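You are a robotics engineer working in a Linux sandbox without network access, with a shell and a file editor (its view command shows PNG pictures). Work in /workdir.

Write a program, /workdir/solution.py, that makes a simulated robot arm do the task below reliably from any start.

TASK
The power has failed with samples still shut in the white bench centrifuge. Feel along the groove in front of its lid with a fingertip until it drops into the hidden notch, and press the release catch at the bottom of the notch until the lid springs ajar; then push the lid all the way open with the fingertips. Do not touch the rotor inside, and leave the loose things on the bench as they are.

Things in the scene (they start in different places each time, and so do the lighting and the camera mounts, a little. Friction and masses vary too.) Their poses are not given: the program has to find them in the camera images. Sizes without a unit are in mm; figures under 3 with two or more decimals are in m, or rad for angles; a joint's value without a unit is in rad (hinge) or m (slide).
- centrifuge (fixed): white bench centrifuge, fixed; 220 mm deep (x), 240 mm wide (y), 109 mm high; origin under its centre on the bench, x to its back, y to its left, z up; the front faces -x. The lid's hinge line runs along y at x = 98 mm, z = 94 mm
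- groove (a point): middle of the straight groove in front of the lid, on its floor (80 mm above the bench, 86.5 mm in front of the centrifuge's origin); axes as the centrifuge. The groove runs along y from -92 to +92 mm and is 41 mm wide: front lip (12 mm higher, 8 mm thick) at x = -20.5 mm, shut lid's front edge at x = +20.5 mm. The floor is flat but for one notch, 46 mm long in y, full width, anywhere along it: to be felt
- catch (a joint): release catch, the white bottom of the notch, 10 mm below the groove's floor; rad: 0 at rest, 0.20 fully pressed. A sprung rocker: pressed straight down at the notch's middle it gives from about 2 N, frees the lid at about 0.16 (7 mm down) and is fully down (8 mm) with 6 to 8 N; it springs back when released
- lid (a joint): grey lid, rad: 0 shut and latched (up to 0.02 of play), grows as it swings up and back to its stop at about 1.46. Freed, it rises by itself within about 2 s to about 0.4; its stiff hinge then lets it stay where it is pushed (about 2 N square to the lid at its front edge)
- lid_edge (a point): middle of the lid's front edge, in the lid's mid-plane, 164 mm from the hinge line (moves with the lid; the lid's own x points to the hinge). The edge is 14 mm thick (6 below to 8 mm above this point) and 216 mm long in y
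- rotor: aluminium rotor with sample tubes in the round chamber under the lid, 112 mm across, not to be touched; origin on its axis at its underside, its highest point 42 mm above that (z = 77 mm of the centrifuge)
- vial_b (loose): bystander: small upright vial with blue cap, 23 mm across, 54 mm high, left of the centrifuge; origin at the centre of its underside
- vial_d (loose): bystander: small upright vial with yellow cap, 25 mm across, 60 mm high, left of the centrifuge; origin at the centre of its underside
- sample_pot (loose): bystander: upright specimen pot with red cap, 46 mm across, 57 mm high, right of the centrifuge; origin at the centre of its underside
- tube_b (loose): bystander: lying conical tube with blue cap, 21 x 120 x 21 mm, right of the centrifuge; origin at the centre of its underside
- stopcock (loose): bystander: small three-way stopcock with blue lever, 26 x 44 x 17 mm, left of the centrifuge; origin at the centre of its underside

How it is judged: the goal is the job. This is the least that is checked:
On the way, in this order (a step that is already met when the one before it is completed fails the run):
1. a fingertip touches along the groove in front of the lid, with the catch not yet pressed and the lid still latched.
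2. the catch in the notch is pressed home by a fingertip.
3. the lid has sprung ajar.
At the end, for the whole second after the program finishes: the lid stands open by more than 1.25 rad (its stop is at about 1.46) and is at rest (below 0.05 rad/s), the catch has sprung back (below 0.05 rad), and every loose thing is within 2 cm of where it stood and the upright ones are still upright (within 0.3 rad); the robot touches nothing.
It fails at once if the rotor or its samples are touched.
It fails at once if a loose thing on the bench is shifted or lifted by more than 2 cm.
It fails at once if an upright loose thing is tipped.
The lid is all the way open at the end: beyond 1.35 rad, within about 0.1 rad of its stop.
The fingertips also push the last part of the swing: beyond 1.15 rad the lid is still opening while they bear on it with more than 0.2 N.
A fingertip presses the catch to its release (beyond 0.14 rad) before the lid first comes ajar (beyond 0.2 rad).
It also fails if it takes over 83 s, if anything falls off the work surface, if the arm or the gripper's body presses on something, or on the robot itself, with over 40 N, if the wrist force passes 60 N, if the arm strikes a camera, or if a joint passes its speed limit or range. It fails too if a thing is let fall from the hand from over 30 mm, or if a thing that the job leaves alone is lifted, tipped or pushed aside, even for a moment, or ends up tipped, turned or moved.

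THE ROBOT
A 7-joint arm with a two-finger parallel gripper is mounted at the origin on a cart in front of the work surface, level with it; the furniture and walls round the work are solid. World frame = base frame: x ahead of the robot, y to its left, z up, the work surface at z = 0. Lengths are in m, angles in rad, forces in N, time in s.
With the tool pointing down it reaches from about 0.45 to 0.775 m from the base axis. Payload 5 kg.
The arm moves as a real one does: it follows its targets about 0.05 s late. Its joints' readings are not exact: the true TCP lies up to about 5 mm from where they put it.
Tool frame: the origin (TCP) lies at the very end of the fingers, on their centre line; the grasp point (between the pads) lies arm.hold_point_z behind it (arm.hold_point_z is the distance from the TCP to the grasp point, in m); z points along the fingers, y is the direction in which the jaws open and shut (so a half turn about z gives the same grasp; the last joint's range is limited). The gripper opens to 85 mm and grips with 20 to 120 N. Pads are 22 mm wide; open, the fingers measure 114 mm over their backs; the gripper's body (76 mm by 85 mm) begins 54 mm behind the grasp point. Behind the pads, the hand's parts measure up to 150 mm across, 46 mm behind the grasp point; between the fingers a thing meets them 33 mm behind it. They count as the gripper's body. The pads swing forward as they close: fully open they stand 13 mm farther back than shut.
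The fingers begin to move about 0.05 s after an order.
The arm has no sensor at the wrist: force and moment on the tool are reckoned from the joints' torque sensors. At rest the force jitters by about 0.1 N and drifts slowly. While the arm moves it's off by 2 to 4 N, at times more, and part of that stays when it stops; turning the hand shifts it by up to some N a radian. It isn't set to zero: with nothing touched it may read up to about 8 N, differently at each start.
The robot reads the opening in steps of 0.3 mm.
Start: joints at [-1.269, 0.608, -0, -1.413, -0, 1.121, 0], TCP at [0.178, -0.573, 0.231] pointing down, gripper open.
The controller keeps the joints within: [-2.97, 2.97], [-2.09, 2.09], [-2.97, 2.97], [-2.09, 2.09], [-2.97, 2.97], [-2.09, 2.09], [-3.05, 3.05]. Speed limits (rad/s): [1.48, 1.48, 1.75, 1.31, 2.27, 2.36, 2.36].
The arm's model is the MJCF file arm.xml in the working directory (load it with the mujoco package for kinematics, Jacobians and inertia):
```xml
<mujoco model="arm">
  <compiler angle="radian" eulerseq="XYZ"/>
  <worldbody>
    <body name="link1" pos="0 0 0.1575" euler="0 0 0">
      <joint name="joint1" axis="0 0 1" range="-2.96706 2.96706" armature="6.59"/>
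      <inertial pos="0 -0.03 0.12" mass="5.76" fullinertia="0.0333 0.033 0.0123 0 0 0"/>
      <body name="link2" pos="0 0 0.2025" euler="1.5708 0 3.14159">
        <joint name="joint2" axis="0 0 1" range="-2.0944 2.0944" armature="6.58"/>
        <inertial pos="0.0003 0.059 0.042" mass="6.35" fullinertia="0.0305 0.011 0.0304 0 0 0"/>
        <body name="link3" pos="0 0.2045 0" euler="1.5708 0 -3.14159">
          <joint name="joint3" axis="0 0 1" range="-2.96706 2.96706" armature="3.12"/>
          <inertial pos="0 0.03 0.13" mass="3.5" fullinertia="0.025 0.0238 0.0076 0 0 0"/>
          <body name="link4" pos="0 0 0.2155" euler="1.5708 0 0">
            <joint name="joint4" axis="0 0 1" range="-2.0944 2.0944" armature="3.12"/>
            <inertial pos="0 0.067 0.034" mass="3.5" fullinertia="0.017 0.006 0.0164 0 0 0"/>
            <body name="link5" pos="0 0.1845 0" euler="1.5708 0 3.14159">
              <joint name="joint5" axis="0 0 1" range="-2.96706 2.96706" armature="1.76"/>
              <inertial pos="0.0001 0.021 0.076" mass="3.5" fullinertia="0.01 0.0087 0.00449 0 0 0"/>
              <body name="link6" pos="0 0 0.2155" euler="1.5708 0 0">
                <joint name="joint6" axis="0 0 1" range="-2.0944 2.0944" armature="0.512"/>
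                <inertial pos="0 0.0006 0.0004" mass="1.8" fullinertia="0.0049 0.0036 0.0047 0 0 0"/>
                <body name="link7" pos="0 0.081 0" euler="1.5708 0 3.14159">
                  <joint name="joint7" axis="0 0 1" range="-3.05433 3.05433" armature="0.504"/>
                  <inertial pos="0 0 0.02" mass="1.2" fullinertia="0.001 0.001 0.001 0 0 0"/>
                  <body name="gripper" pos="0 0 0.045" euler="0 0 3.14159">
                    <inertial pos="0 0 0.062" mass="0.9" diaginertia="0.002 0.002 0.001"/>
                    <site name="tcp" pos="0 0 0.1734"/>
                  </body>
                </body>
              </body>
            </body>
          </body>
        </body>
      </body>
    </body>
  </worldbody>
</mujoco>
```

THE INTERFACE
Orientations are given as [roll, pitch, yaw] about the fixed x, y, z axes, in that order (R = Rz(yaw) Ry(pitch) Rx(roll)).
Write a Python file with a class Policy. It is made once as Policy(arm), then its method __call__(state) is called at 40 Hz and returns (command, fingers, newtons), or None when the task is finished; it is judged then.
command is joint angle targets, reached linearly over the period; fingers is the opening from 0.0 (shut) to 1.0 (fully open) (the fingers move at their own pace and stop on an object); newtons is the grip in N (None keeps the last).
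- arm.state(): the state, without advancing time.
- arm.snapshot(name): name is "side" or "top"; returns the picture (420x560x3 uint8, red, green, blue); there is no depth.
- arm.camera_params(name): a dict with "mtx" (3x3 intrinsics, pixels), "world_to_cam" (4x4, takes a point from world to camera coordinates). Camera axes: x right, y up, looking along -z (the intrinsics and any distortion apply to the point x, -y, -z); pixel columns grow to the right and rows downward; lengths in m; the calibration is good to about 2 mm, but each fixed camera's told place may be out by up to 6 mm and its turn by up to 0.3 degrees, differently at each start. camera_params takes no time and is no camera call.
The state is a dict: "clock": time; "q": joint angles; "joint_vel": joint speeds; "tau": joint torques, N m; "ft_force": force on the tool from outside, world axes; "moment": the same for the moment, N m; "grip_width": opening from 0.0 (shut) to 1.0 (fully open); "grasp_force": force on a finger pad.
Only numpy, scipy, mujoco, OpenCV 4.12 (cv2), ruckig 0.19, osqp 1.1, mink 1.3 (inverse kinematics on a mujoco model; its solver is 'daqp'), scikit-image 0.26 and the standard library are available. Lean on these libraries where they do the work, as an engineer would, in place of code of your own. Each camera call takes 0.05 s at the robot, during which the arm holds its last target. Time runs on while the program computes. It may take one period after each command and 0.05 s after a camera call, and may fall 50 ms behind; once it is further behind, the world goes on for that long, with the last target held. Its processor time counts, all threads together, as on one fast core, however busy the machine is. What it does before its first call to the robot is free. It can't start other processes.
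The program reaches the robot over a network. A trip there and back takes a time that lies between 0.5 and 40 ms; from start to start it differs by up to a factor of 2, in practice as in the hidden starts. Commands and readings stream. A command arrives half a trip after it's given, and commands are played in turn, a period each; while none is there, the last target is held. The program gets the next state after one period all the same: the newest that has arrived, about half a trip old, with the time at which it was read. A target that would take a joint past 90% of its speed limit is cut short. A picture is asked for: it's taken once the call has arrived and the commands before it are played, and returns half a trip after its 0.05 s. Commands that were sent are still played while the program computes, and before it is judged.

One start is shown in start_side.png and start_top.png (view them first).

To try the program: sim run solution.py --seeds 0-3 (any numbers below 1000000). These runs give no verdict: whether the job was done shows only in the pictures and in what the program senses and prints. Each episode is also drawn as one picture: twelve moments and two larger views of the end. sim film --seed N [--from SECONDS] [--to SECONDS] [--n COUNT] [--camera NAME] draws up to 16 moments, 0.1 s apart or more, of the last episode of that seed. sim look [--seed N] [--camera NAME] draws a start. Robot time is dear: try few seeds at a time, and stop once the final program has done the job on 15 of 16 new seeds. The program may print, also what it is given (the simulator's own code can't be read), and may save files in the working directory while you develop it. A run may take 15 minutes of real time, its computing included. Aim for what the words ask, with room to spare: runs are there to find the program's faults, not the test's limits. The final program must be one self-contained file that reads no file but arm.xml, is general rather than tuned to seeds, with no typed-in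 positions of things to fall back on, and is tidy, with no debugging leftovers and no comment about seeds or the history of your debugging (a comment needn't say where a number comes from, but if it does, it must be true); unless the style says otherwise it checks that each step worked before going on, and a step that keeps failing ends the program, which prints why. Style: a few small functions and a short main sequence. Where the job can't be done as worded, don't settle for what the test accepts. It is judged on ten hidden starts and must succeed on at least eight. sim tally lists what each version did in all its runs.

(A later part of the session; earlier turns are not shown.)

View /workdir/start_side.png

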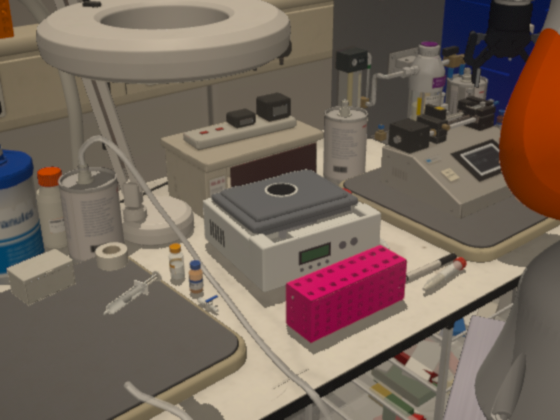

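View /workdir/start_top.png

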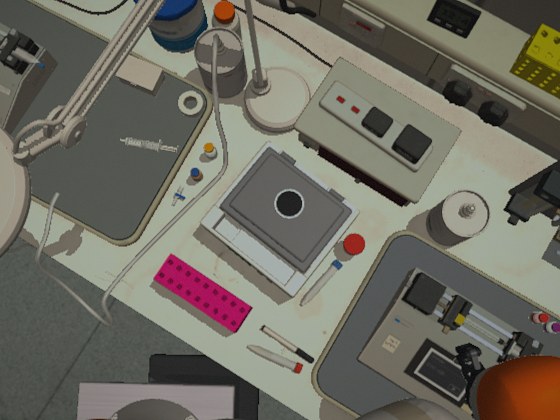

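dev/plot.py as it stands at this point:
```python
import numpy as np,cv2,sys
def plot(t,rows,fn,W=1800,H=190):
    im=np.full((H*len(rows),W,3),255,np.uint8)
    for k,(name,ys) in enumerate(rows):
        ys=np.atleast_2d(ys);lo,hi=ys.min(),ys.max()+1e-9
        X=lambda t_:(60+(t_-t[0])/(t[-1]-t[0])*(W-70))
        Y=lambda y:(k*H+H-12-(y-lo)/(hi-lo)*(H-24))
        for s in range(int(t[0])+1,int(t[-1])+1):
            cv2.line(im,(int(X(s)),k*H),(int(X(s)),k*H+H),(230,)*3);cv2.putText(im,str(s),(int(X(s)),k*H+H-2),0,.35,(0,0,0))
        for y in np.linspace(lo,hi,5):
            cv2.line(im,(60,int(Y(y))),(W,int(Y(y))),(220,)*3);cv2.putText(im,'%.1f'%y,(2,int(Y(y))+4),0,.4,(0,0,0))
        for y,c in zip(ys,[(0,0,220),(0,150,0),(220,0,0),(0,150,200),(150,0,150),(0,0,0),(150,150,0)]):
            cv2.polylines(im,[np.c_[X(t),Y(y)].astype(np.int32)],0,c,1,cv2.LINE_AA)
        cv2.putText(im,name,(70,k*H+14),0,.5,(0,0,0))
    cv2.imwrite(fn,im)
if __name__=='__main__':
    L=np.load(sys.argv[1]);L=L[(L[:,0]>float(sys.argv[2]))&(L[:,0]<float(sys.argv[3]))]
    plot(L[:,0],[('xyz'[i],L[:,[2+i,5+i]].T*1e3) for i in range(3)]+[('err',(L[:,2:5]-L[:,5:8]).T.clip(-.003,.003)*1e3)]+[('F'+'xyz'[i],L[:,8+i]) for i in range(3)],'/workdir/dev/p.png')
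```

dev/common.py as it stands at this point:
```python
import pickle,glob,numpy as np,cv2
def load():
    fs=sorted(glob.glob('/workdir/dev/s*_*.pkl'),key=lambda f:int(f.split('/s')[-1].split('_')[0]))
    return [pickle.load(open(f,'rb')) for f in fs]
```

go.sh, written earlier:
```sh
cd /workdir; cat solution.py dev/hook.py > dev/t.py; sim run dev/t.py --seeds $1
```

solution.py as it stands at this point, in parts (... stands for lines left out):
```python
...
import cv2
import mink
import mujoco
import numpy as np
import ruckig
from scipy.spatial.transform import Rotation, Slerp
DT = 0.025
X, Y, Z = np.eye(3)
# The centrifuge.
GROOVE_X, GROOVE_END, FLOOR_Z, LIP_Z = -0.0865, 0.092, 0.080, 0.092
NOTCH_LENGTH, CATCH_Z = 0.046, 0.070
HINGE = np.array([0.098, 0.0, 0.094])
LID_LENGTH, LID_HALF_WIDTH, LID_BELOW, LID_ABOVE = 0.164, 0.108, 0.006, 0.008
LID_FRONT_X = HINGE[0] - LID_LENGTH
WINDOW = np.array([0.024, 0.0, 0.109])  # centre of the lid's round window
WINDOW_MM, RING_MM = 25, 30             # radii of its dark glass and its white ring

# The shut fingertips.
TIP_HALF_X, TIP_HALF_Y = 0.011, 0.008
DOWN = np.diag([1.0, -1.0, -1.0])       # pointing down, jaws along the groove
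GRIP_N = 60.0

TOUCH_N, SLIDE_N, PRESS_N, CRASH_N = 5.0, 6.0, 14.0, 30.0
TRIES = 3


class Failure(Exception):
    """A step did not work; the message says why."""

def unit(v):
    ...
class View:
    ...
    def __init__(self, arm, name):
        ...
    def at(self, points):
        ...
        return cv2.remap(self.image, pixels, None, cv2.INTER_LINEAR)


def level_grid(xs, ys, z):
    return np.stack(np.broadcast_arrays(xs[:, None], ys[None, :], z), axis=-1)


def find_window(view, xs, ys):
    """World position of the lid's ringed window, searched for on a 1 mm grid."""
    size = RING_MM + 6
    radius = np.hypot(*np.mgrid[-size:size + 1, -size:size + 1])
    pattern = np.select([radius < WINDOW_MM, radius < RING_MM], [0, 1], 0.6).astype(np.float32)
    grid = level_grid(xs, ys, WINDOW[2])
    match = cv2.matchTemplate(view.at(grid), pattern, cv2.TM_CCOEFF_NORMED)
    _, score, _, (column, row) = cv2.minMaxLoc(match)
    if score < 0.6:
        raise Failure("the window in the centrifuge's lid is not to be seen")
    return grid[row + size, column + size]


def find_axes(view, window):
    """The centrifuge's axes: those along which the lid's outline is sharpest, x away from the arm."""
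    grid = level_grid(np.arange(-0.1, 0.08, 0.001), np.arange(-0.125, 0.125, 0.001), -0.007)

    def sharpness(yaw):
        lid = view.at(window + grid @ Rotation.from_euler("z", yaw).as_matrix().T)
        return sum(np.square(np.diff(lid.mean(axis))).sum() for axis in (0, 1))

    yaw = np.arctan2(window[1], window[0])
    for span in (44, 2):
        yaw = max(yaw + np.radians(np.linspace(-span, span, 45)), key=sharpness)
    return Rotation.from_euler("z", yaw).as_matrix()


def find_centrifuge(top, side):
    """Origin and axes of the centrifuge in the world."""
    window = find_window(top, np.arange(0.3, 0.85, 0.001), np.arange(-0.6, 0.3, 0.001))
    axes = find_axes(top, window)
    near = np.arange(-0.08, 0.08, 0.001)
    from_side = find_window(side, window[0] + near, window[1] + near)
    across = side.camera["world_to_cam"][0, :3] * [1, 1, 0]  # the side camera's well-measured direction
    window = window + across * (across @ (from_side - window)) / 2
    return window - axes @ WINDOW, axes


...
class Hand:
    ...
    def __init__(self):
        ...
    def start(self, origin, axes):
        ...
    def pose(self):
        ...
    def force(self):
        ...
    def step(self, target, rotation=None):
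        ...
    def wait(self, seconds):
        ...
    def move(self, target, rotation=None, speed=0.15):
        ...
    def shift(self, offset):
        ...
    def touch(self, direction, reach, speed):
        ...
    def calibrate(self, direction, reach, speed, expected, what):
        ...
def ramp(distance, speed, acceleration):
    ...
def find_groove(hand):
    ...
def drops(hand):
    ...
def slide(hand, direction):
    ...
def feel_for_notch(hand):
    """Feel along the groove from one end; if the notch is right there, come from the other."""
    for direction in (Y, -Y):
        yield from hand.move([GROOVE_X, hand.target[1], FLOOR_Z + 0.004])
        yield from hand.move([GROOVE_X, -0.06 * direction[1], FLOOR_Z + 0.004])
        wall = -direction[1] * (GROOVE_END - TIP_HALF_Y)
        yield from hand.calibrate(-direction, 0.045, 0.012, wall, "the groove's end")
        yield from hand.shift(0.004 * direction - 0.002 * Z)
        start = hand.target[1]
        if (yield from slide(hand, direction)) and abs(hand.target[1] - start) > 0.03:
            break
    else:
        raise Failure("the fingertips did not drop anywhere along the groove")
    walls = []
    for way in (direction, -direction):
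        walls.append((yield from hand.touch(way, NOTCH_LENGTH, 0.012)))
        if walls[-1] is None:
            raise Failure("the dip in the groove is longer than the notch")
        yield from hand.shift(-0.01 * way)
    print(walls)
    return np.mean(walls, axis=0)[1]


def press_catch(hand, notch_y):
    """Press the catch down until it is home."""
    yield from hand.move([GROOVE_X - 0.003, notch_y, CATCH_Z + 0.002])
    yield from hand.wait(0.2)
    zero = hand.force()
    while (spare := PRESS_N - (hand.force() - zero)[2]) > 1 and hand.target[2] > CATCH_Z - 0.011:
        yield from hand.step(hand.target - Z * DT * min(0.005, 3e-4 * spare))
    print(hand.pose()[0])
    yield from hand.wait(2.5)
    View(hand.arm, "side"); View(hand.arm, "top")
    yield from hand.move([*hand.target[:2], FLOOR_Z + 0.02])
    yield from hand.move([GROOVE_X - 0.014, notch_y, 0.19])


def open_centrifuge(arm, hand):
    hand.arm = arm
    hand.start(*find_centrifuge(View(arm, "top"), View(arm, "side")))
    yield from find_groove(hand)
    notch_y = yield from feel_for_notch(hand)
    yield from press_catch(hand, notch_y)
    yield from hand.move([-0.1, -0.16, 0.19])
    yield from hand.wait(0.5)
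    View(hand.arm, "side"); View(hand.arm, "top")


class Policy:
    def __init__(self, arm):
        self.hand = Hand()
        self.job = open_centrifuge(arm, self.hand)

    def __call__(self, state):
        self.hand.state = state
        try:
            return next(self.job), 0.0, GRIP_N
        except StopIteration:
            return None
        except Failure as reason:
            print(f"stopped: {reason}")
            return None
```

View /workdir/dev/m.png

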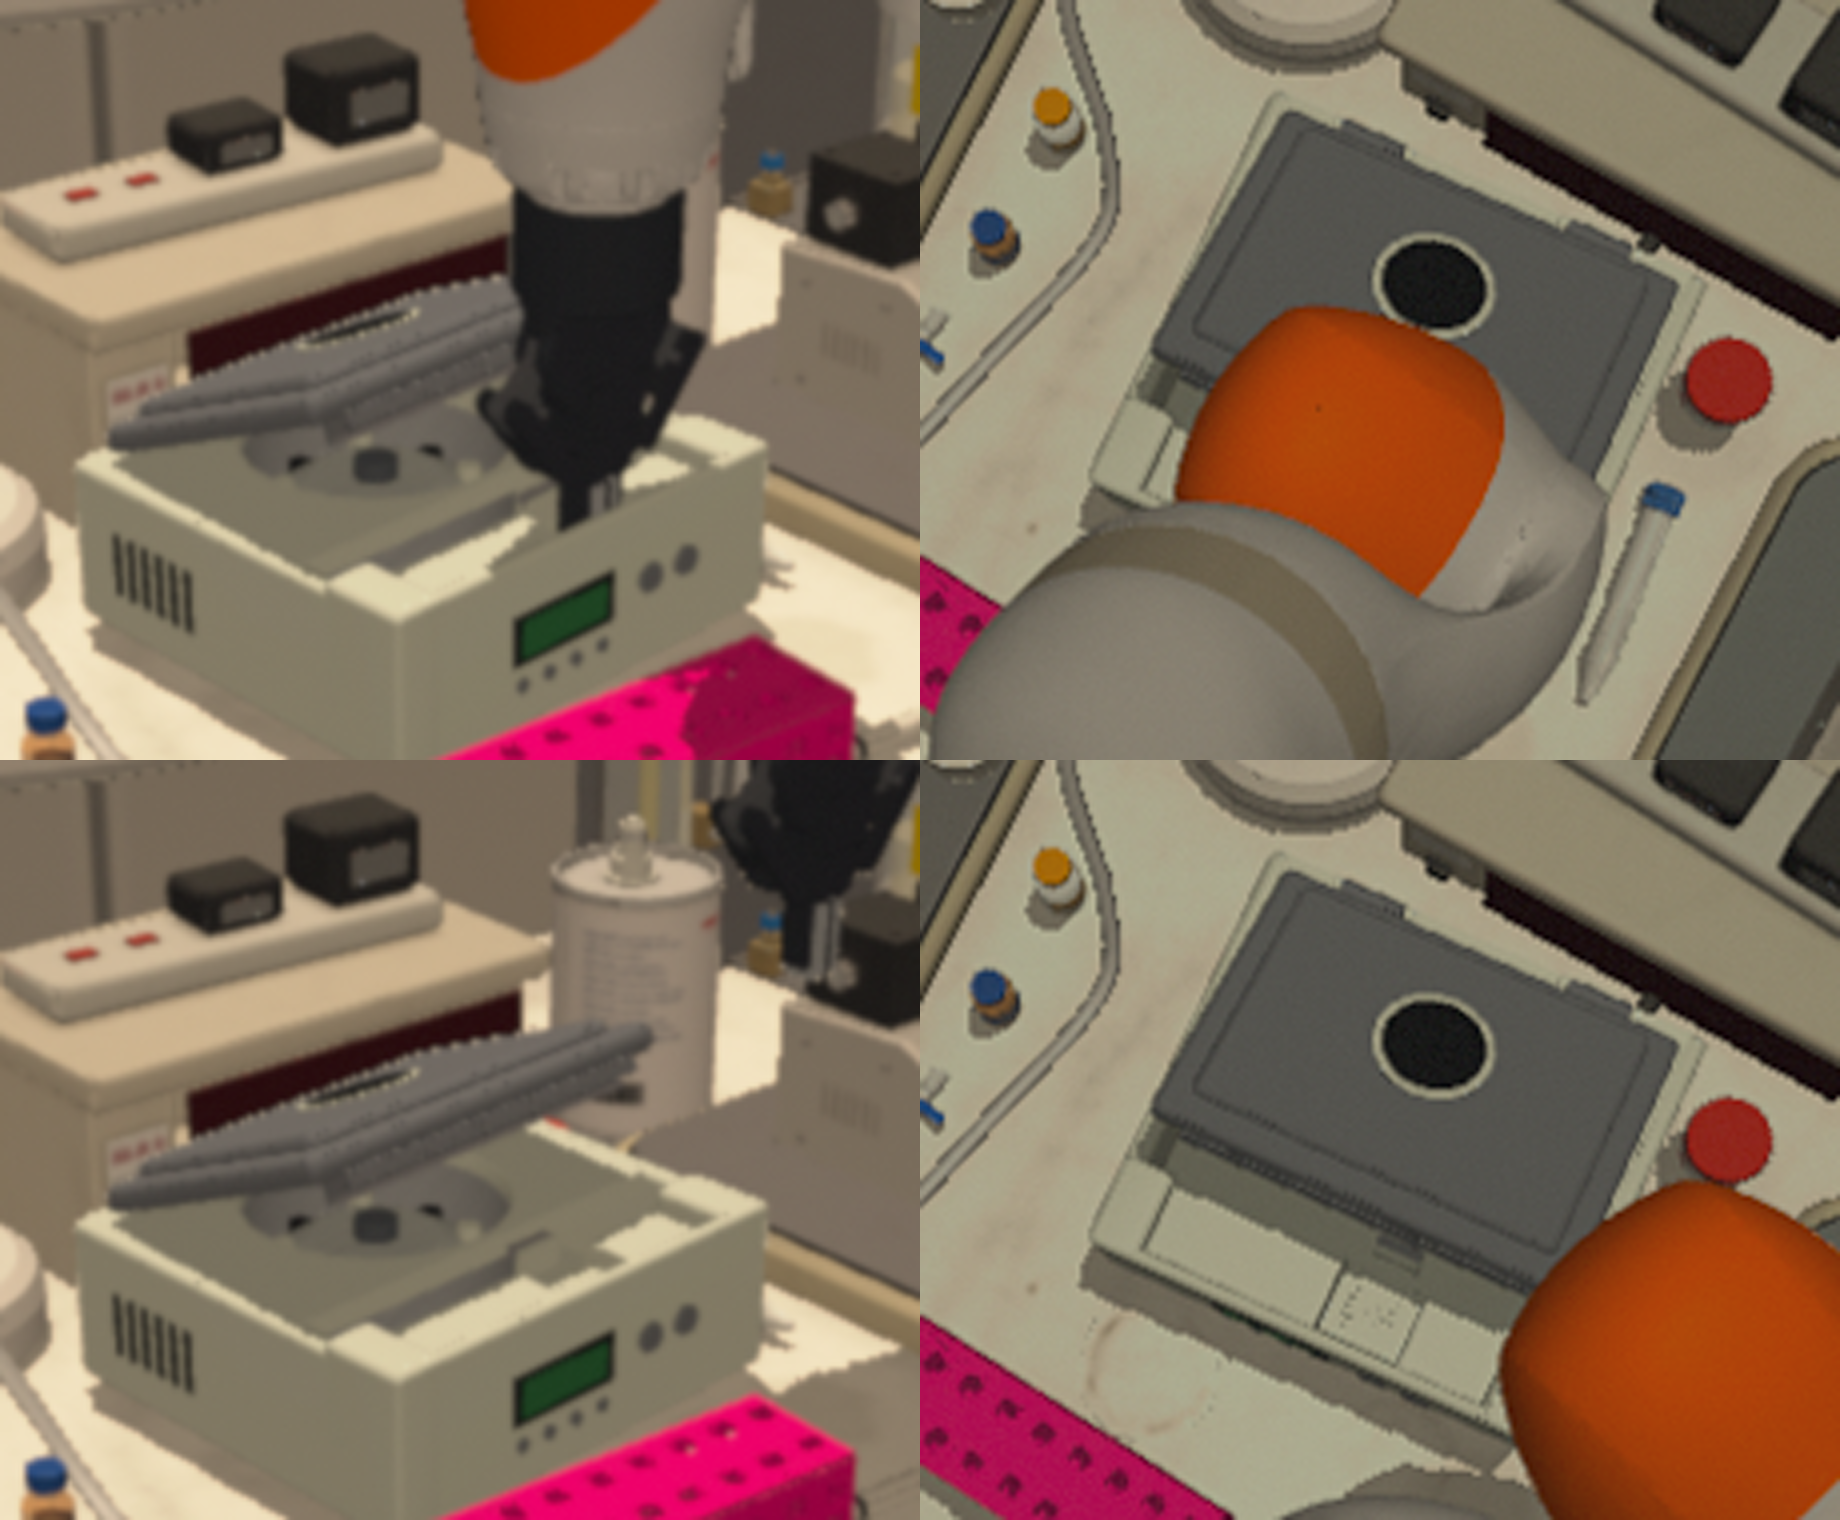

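```bash
cd /workdir; python - <<'E'
s=open('solution.py').read()
def rep(a,b):
    global s
    assert s.count(a)==1,a
    s=s.replace(a,b)
def between(a,b,new):
    global s
    i=s.index(a);j=s.index(b,i);s=s[:i]+new+s[j:]
rep("0.011, 0.008\n","0.011, 0.0062\n")
rep("5.0, 6.0, 14.0, 30.0","5.0, 6.0, 16.0, 30.0")
between("def find_window","def find_axes",'''def window_match(patch):
    """How well each place of a 1 mm grid of brightness resembles the lid's ringed window."""
    radius = np.hypot(*np.meshgrid(WINDOW_SPAN, WINDOW_SPAN))
    pattern = np.select([radius < WINDOW_RADIUS, radius < RING_RADIUS], [0, 1], 0.6)
    return cv2.matchTemplate(patch, pattern.astype(np.float32), cv2.TM_CCOEFF_NORMED)


def find_window(view, xs, ys):
    """World position of the shut lid's window, searched for on a 1 mm grid."""
    grid = level_grid(xs, ys, WINDOW[2])
    _, score, _, (column, row) = cv2.minMaxLoc(window_match(view.at(grid)))
    if score < 0.6:
        raise Failure("the window in the centrifuge's lid is not to be seen")
    return grid[row + len(WINDOW_SPAN) // 2, column + len(WINDOW_SPAN) // 2]


''')
rep("WINDOW_MM, RING_MM = 25, 30             # radii of its dark glass and its white ring","WINDOW_RADIUS, RING_RADIUS = 0.025, 0.030\nWINDOW_SPAN = np.arange(-36, 37) / 1000")
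rep('''    window = window + across * (across @ (from_side - window)) / 2
    return window - axes @ WINDOW, axes
''','''    blend = window + across * (across @ (from_side - window)) / 2
    return blend - axes @ WINDOW, axes, {"top": window - axes @ WINDOW, "side": from_side - axes @ WINDOW}


def lid_axes(angle):
    """Rows: from the lid's front edge to its hinge, to the left, and out of its top."""
    return Rotation.from_euler("y", angle).as_matrix().T


def lid_angle(top, origin, axes):
    patch = level_grid(WINDOW_SPAN, WINDOW_SPAN, 0.0) + WINDOW - HINGE
    angles = np.arange(0, 1.0, 0.01)
    scores = [window_match(top.at(origin + (HINGE + patch @ lid_axes(a)) @ axes.T)).item() for a in angles]
    print(max(scores))
    return angles[np.argmax(scores)]
''')
between("    def move(","    def shift",'''    def follow(self, path, length, speed):
        """Run along path(0..1) -> (target, rotation), where nothing should resist much."""
        zero = self.force()
        for distance in ramp(length, speed, 0.4):
            yield from self.step(*path(np.clip(distance / length, 0, 1)))
            if np.linalg.norm(self.force() - zero) > CRASH_N:
                raise Failure("the hand ran into something")

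    def move(self, target, rotation=None, speed=0.15):
        start, travel = self.target, np.array(target) - self.target
        ends = Rotation.from_matrix([self.rotation, self.rotation if rotation is None else rotation])
        length = max(np.linalg.norm(travel), 0.15 * (ends[0].inv() * ends[1]).magnitude(), 1e-4)
        turn = Slerp([0, 1], ends)
        yield from self.follow(lambda share: (start + share * travel, turn(share).as_matrix()), length, speed)

''')
rep("    print(walls)\n","")
between("def press_catch","class Policy",'''def press_catch(hand, notch_y):
    """Press the catch home, giving way sideways as it rocks, and hold it while the lid rises."""
    yield from hand.move([GROOVE_X - 0.002, notch_y, CATCH_Z + 0.002])
    yield from hand.wait(0.2)
    zero = hand.force()
    for _ in range(round(6 / DT)):
        force = hand.force() - zero
        if force[2] > PRESS_N - 2 or hand.target[2] < CATCH_Z - 0.011:
            break
        target = hand.target + DT * (2e-4 * force[0] * X - min(0.005, 3e-4 * (PRESS_N - force[2])) * Z)
        target[0] = np.clip(target[0], GROOVE_X - 0.007, GROOVE_X - 0.002)
        yield from hand.step(target)
    print(f"pressed the catch {1000 * (CATCH_Z - hand.pose()[0][2]):.1f} mm down")
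    yield from hand.wait(2.0)
    yield from hand.move([*hand.target[:2], LIP_Z + 0.01])
    yield from hand.move([PARK[0], notch_y, PARK[2]])
    yield from hand.move(PARK)


def pushing_pose(angle):
    """The hand leaning in from the right, its fingertips under the side edge of a lid at this angle."""
    along, _, normal = lid_axes(angle)
    heading = np.interp(angle, [0.5, 1.3], [1.4, 1.0])
    fingers = unit(np.array([np.cos(heading), np.sin(heading), -0.84]))
    face = unit(np.cross(along, fingers))  # the side of the pads that meets the lid
    edge = HINGE - PUSH_RADIUS * along - LID_HALF_WIDTH * Y - LID_BELOW * normal
    tip = edge + PUSH_DEPTH * (fingers - max(0, fingers @ normal) * normal) - TIP_HALF_X * face
    return tip, np.column_stack([face, np.cross(fingers, face), fingers])


def push_lid(hand, angle):
    """Reach under the lid, carry it up along its arc and push on until its stop is felt."""
    first, last = angle - 0.08, 1.3
    tip, rotation = pushing_pose(first)
    yield from hand.move(tip - 0.05 * rotation[:, 2], rotation)
    yield from hand.move(tip, speed=0.05)
    yield from hand.follow(lambda share: pushing_pose(first + share * (last - first)),
                           PUSH_RADIUS * (last - first), 0.03)
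    normal = lid_axes(1.4)[2]
    stop = yield from hand.touch(normal, 0.04, 0.008)
    print(stop is not None and last + (stop - pushing_pose(last)[0]) @ normal / PUSH_RADIUS)
    View(hand.arm, "side"); View(hand.arm, "top")
    yield from hand.move(hand.target - 0.025 * normal, speed=0.04)
    yield from hand.shift(-0.08 * hand.rotation[:, 2])


PARK = np.array([-0.1, -0.17, 0.19])
PUSH_RADIUS, PUSH_DEPTH = 0.14, 0.02


def open_centrifuge(arm, hand):
    hand.arm = arm
    origin, axes, seen = find_centrifuge(View(arm, "top"), View(arm, "side"))
    hand.start(origin, axes)
    yield from find_groove(hand)
    notch_y = yield from feel_for_notch(hand)
    yield from press_catch(hand, notch_y)
    View(hand.arm, "side")
    angle = lid_angle(View(arm, "top"), seen["top"], axes)
    print(angle)
    if angle < 0.3:
        raise Failure("not ajar")
    yield from push_lid(hand, angle)
    yield from hand.wait(1)
    View(hand.arm, "side"); View(hand.arm, "top")


''')
open('solution.py','w').write(s)
E
cd dev; bash go.sh 2-2; python plot.py runs/1.npy 15 99; python -c "
import pickle,cv2,numpy as np
S=pickle.load(open('runs/1.pkl','rb'))
f=lambda s,r:cv2.resize(s[2][r][...,::-1],None,fx=3.5,fy=3.5,interpolation=cv2.INTER_CUBIC)
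a=np.s_[20:260,170:440];b=np.s_[70:310,170:440]
cv2.imwrite('m.png',np.vstack([np.hstack([f(S[4],a),f(S[5],b)]),np.hstack([f(S[6],a),f(S[7],b)])]))"
```

View /workdir/dev/p.png

View /workdir/dev/m.png

```text
seed 2: ran (56.28 s, 0.3 s of it while the program computed)
  peaks (forces smoothed over 0.04 s; joint_speed as a share of its limit): {'wrist_N': 14.98, 'joint_speed': 0.81}
  printed:
    felt the front lip, -2.3 mm from where it was expected
    felt the lid's front edge, -4.7 mm from where it was expected
    felt the groove's end, -2.8 mm from where it was expected
    pressed the catch 8.1 mm down
    0.9489339590072632
    0.42
    1.4939960688259468
    log 1 q4 -2.006
seed 2 drawn, picture: /workdir/pics/film_15_2.png
1 run
```

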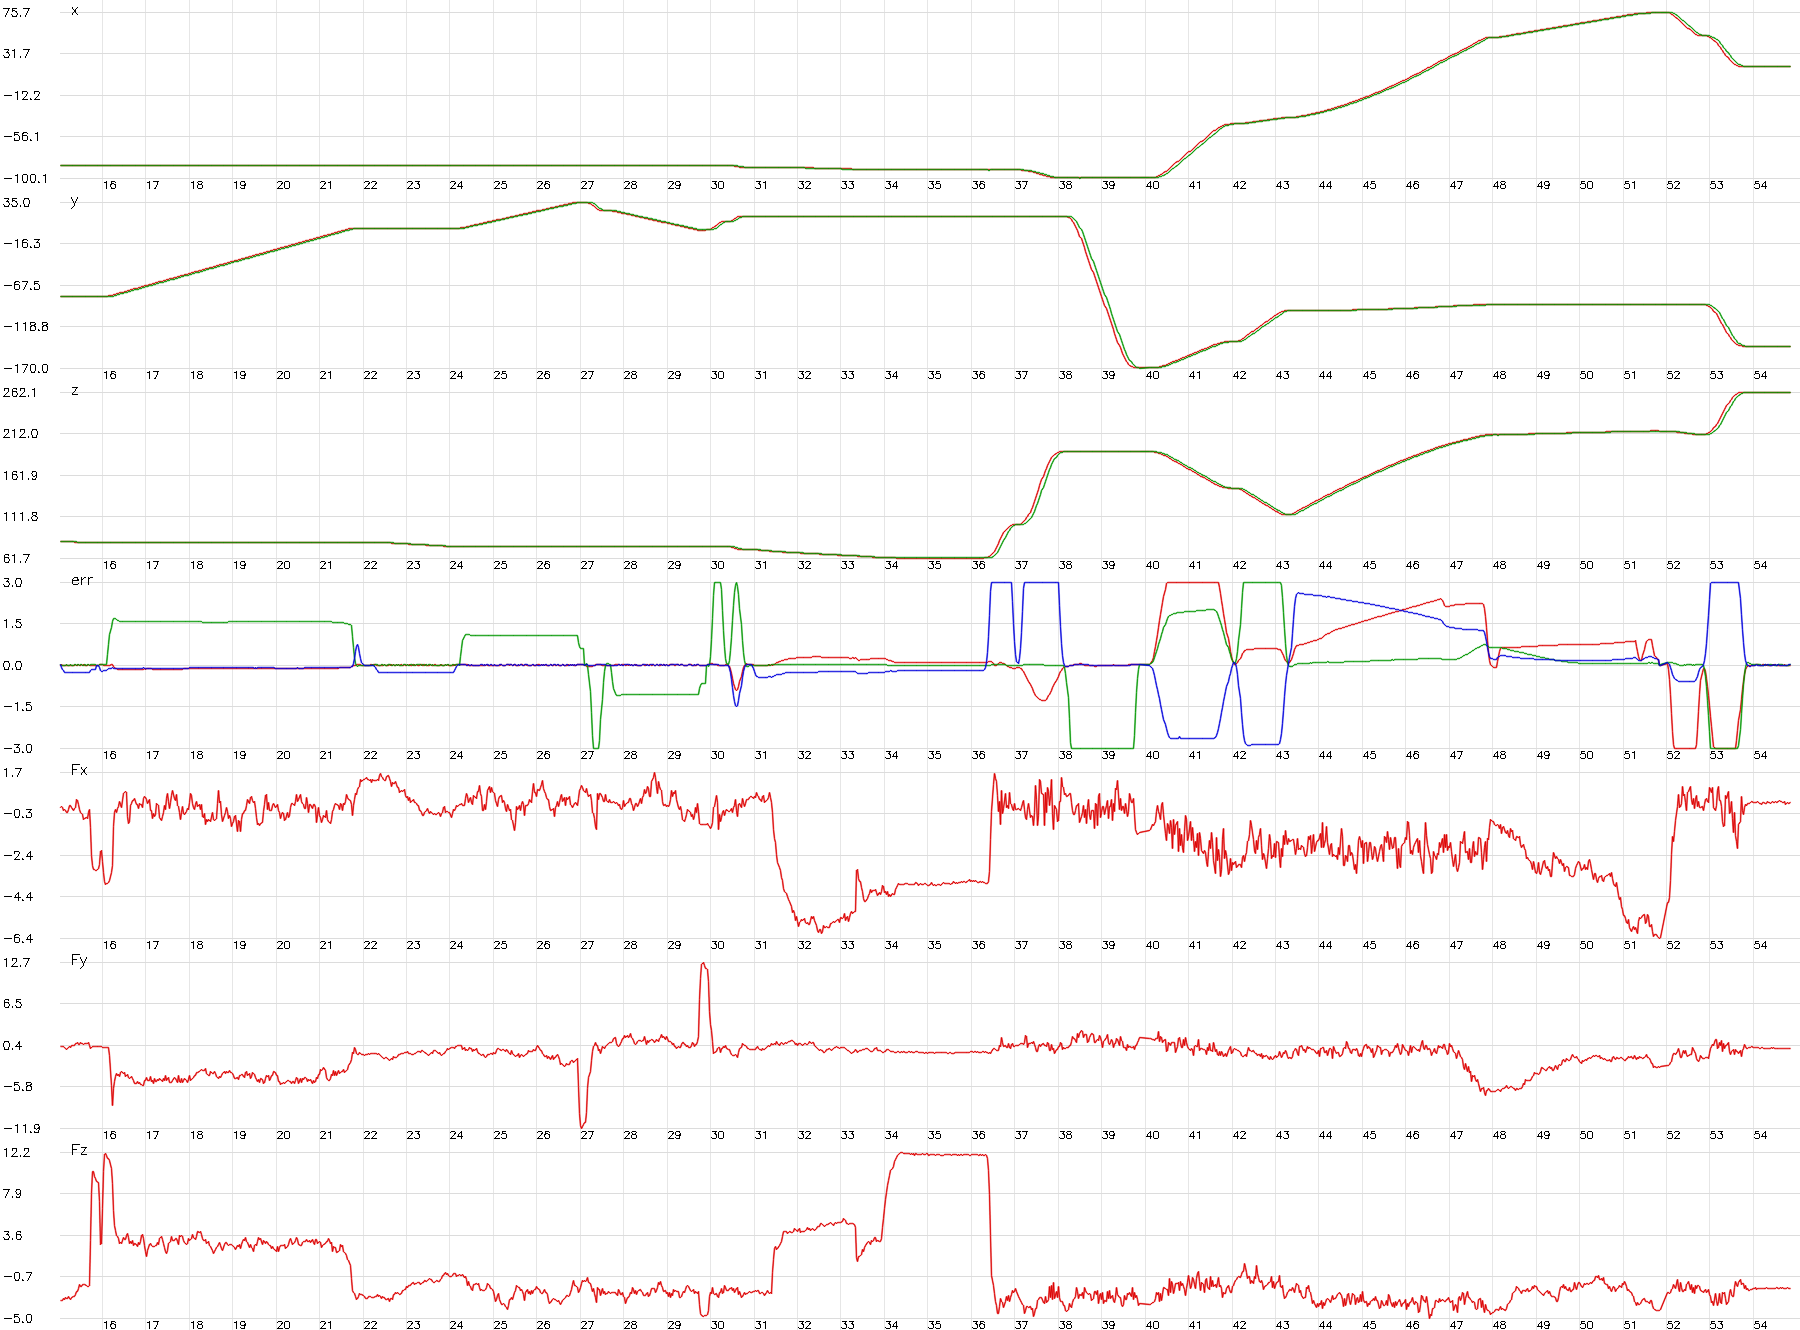

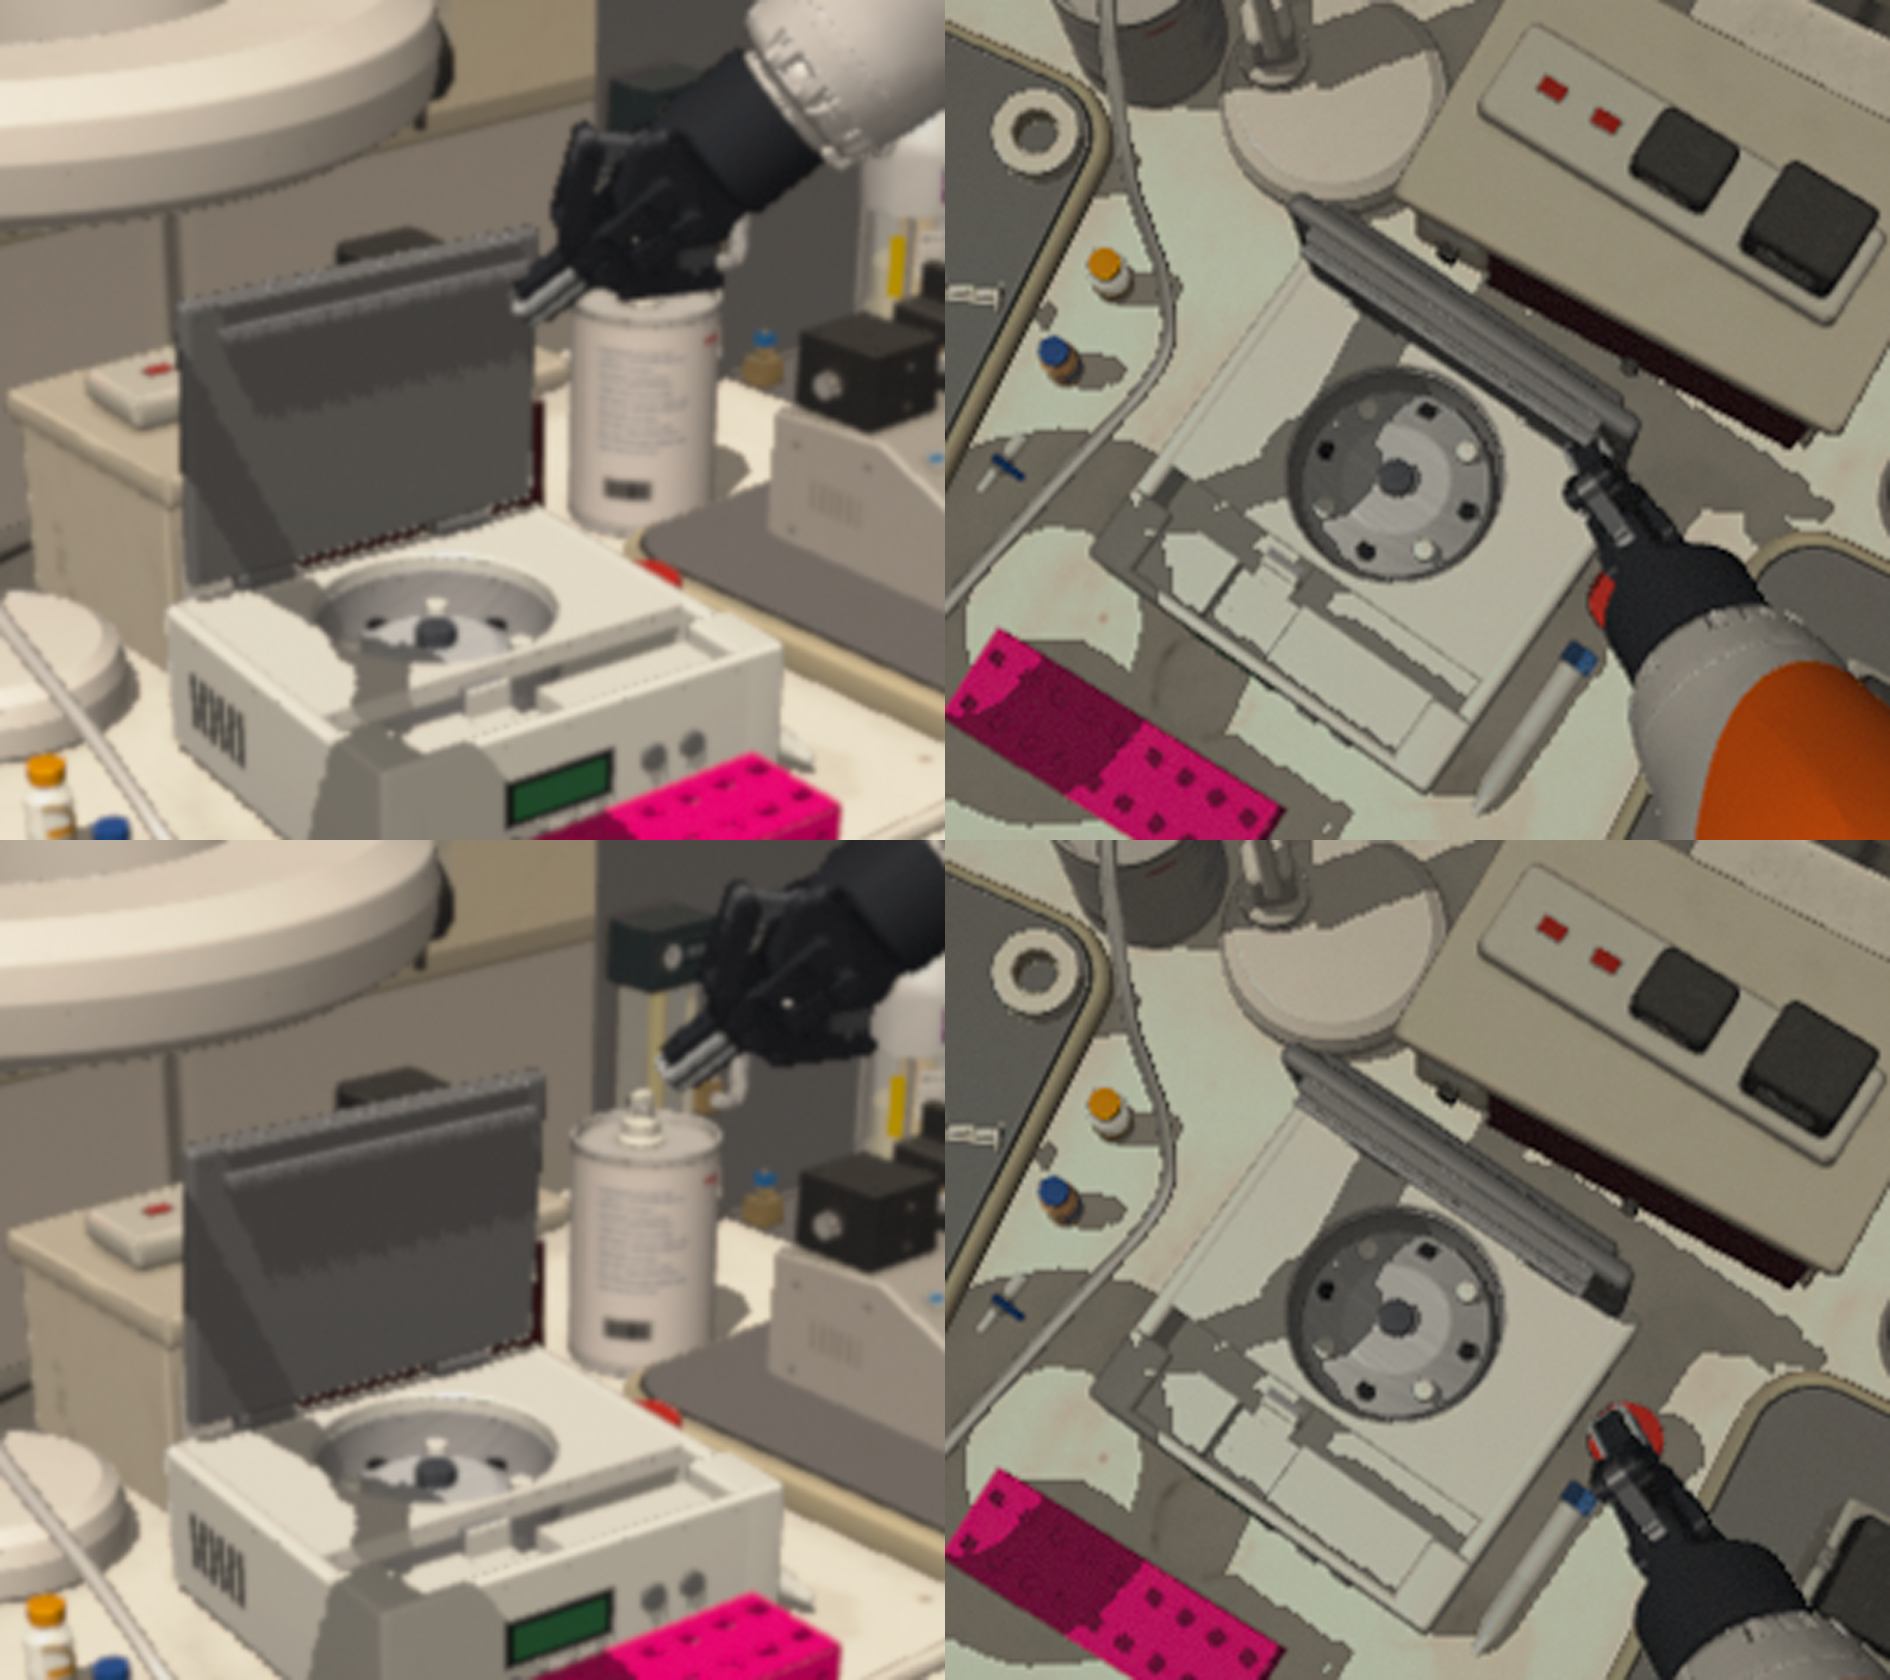

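```bash
cd /workdir/dev; cat > v2.py <<'E'
import sys;sys.path.insert(0,'..')
from common import *
from solution import *
import itertools,os
from plot import plot
class A:
    def __init__(s,d):s.d=d
    def snapshot(s,n):return s.d[n][0]
    def camera_params(s,n):return s.d[n][1]
def pix(v,P):
    pose=v.camera["world_to_cam"]
    r=(P@pose[:3,:3].T+pose[:3,3])*[1,-1,-1]@v.camera["mtx"].T
    return (r[...,:2]/r[...,2:]).astype(np.float32)
C=np.array([*itertools.product((-.164,-.006),(-.108,.108),(-.006,.008)),*itertools.product((-.150,-.014),(-.094,.094),(.014,))])
def contrast(v,o,axes,a):
    h=cv2.convexHull(pix(v,o+(HINGE+C@lid_axes(a))@axes.T))[:,0]
    e=np.roll(h,-1,0)-h;L=np.linalg.norm(e,axis=1)
    out=(e[:,::-1]*[1,-1]/L[:,None])[:,None]
    P=h[:,None]+np.linspace(.05,.95,30)[:,None]*e[:,None]
    f=lambda k:cv2.remap(v.image,(P+k*out).astype(np.float32),None,cv2.INTER_LINEAR)
    return np.clip(f(1.2)-f(-1.2),-.4,.4).__abs__().mean(1)@L/L.sum()
angs=np.arange(0,1.6,.01);rows=[]
for i in sys.argv[1:]:
    S=pickle.load(open('runs/%s.pkl'%i,'rb'))
    V=[(s[0],s[1],View(A({s[0]:s[2:4]}),s[0])) for s in S]
    o,axes,seen=find_centrifuge(V[0][2],V[1][2])
    for k in range(0,len(V),2):
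        sc={n:np.array([contrast(v,seen[n],axes,a) for a in angs]) for n,t,v in V[k:k+2]}
        print(i,round(V[k][1],1),{n:(angs[x.argmax()].round(2),x.max().round(2)) for n,x in sc.items()},angs[sum(sc.values()).argmax()])
        rows.append((i,[sc['top'],sc['side']]))
plot(angs*10,rows[:10],'p.png',H=140)
E
python v2.py 0 1 | sed 's/np.float[0-9]*//g'
```

View /workdir/dev/p.png

```text
0 0.0 {'top': ((0.0), (0.34)), 'side': ((0.07), (0.25))} 0.0
0 35.8 {'side': ((0.42), (0.21)), 'top': ((0.37), (0.24))} 0.42
0 39.6 {'side': ((0.42), (0.23)), 'top': ((0.38), (0.32))} 0.38
1 0.0 {'top': ((0.0), (0.32)), 'side': ((0.05), (0.26))} 0.05
1 39.9 {'side': ((0.38), (0.26)), 'top': ((0.35), (0.32))} 0.38
1 51.9 {'side': ((1.35), (0.25)), 'top': ((1.52), (0.33))} 1.46
1 54.8 {'side': ((1.32), (0.24)), 'top': ((1.49), (0.3))} 1.42
```

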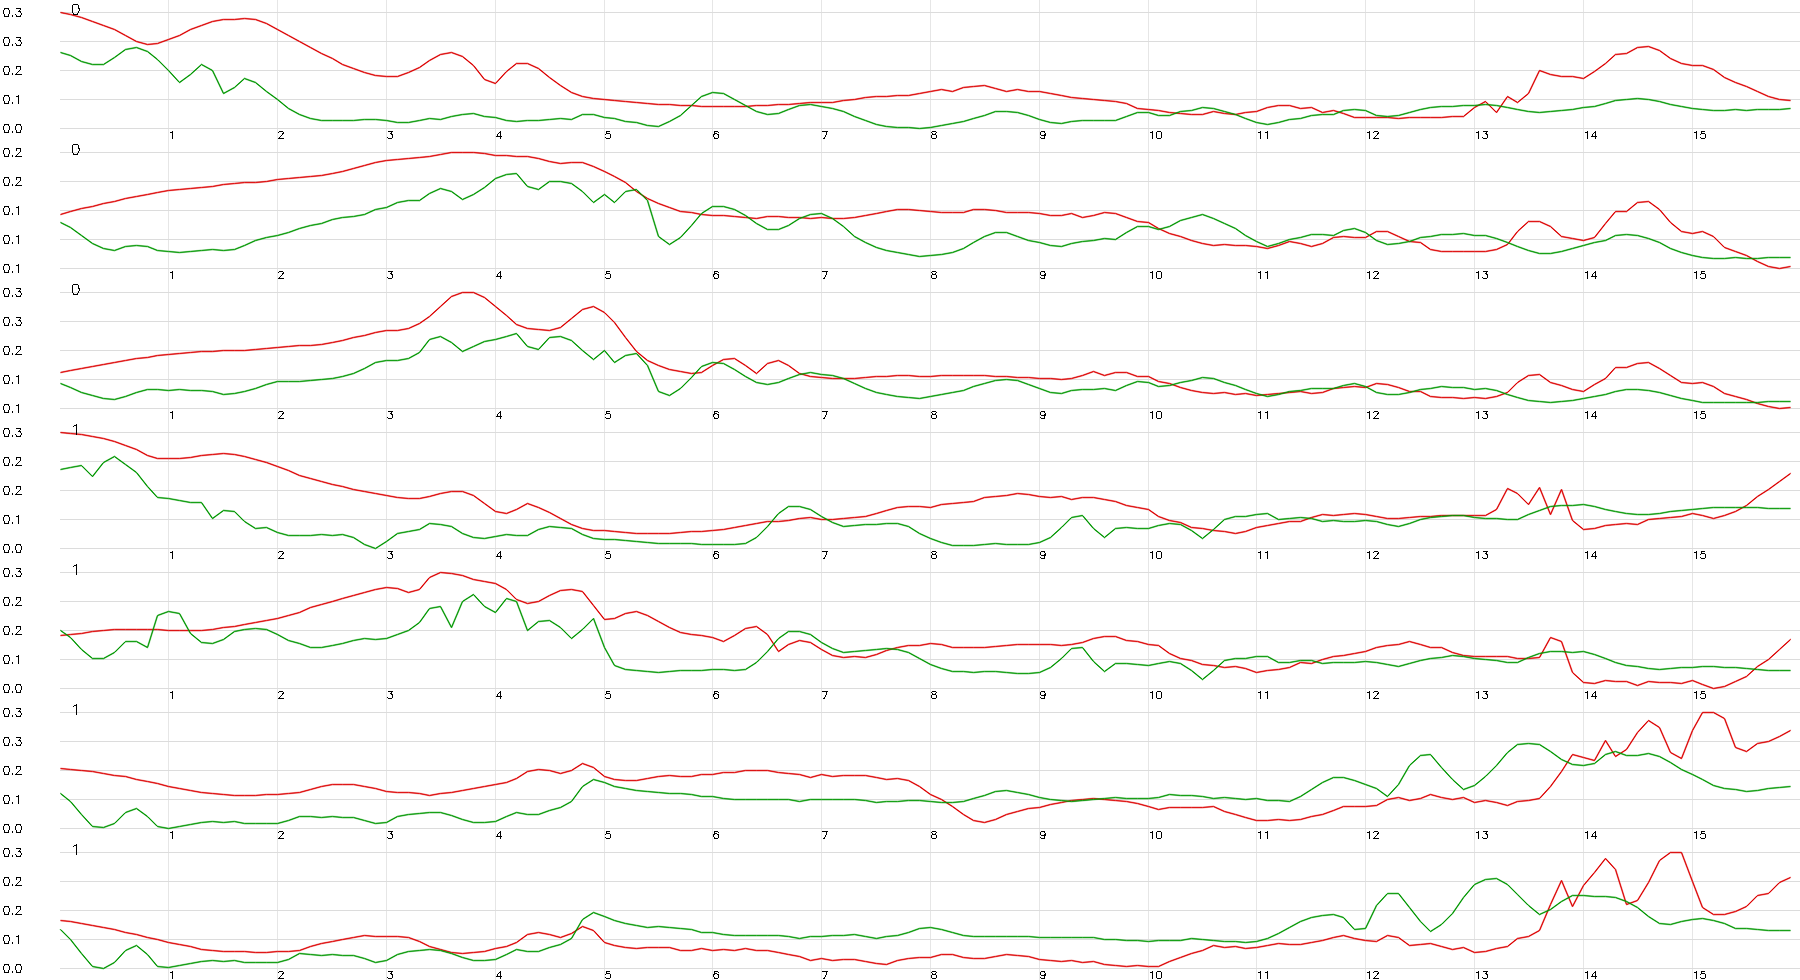

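```bash
cd /workdir/dev; cat > ov.py <<'E'
import sys
a=sys.argv[1:];sys.argv=sys.argv[:1]
exec(open('v2.py').read().split('angs=')[0])
S=pickle.load(open('runs/%s.pkl'%a[0],'rb'))
V=[(s[0],s[2],View(A({s[0]:s[2:4]}),s[0])) for s in S]
o,axes,seen=find_centrifuge(V[0][2],V[1][2])
ims=[]
for n,im,v in V[-2:]:
    c=pix(v,seen[n]+(HINGE+[-.01,0,.08])@axes.T).astype(int);x0,y0=c[0]-75,c[1]-75
    im=cv2.resize(im[y0:y0+150,x0:x0+150,::-1],None,fx=6,fy=6,interpolation=cv2.INTER_CUBIC)
    for ang,col in((1.46,(0,255,0)),(1.35,(0,0,255))):
        P=(pix(v,seen[n]+(HINGE+C@lid_axes(ang))@axes.T)-[x0,y0]+.5)*6
        for i,j in((0,1),(1,3),(3,2),(2,0),(0,4),(1,5),(2,6),(3,7)): cv2.line(im,P[i].astype(int),P[j].astype(int),col,1,cv2.LINE_AA)
    ims.append(im)
cv2.imwrite('m.png',np.hstack(ims))
E
python ov.py 1
```

View /workdir/dev/m.png

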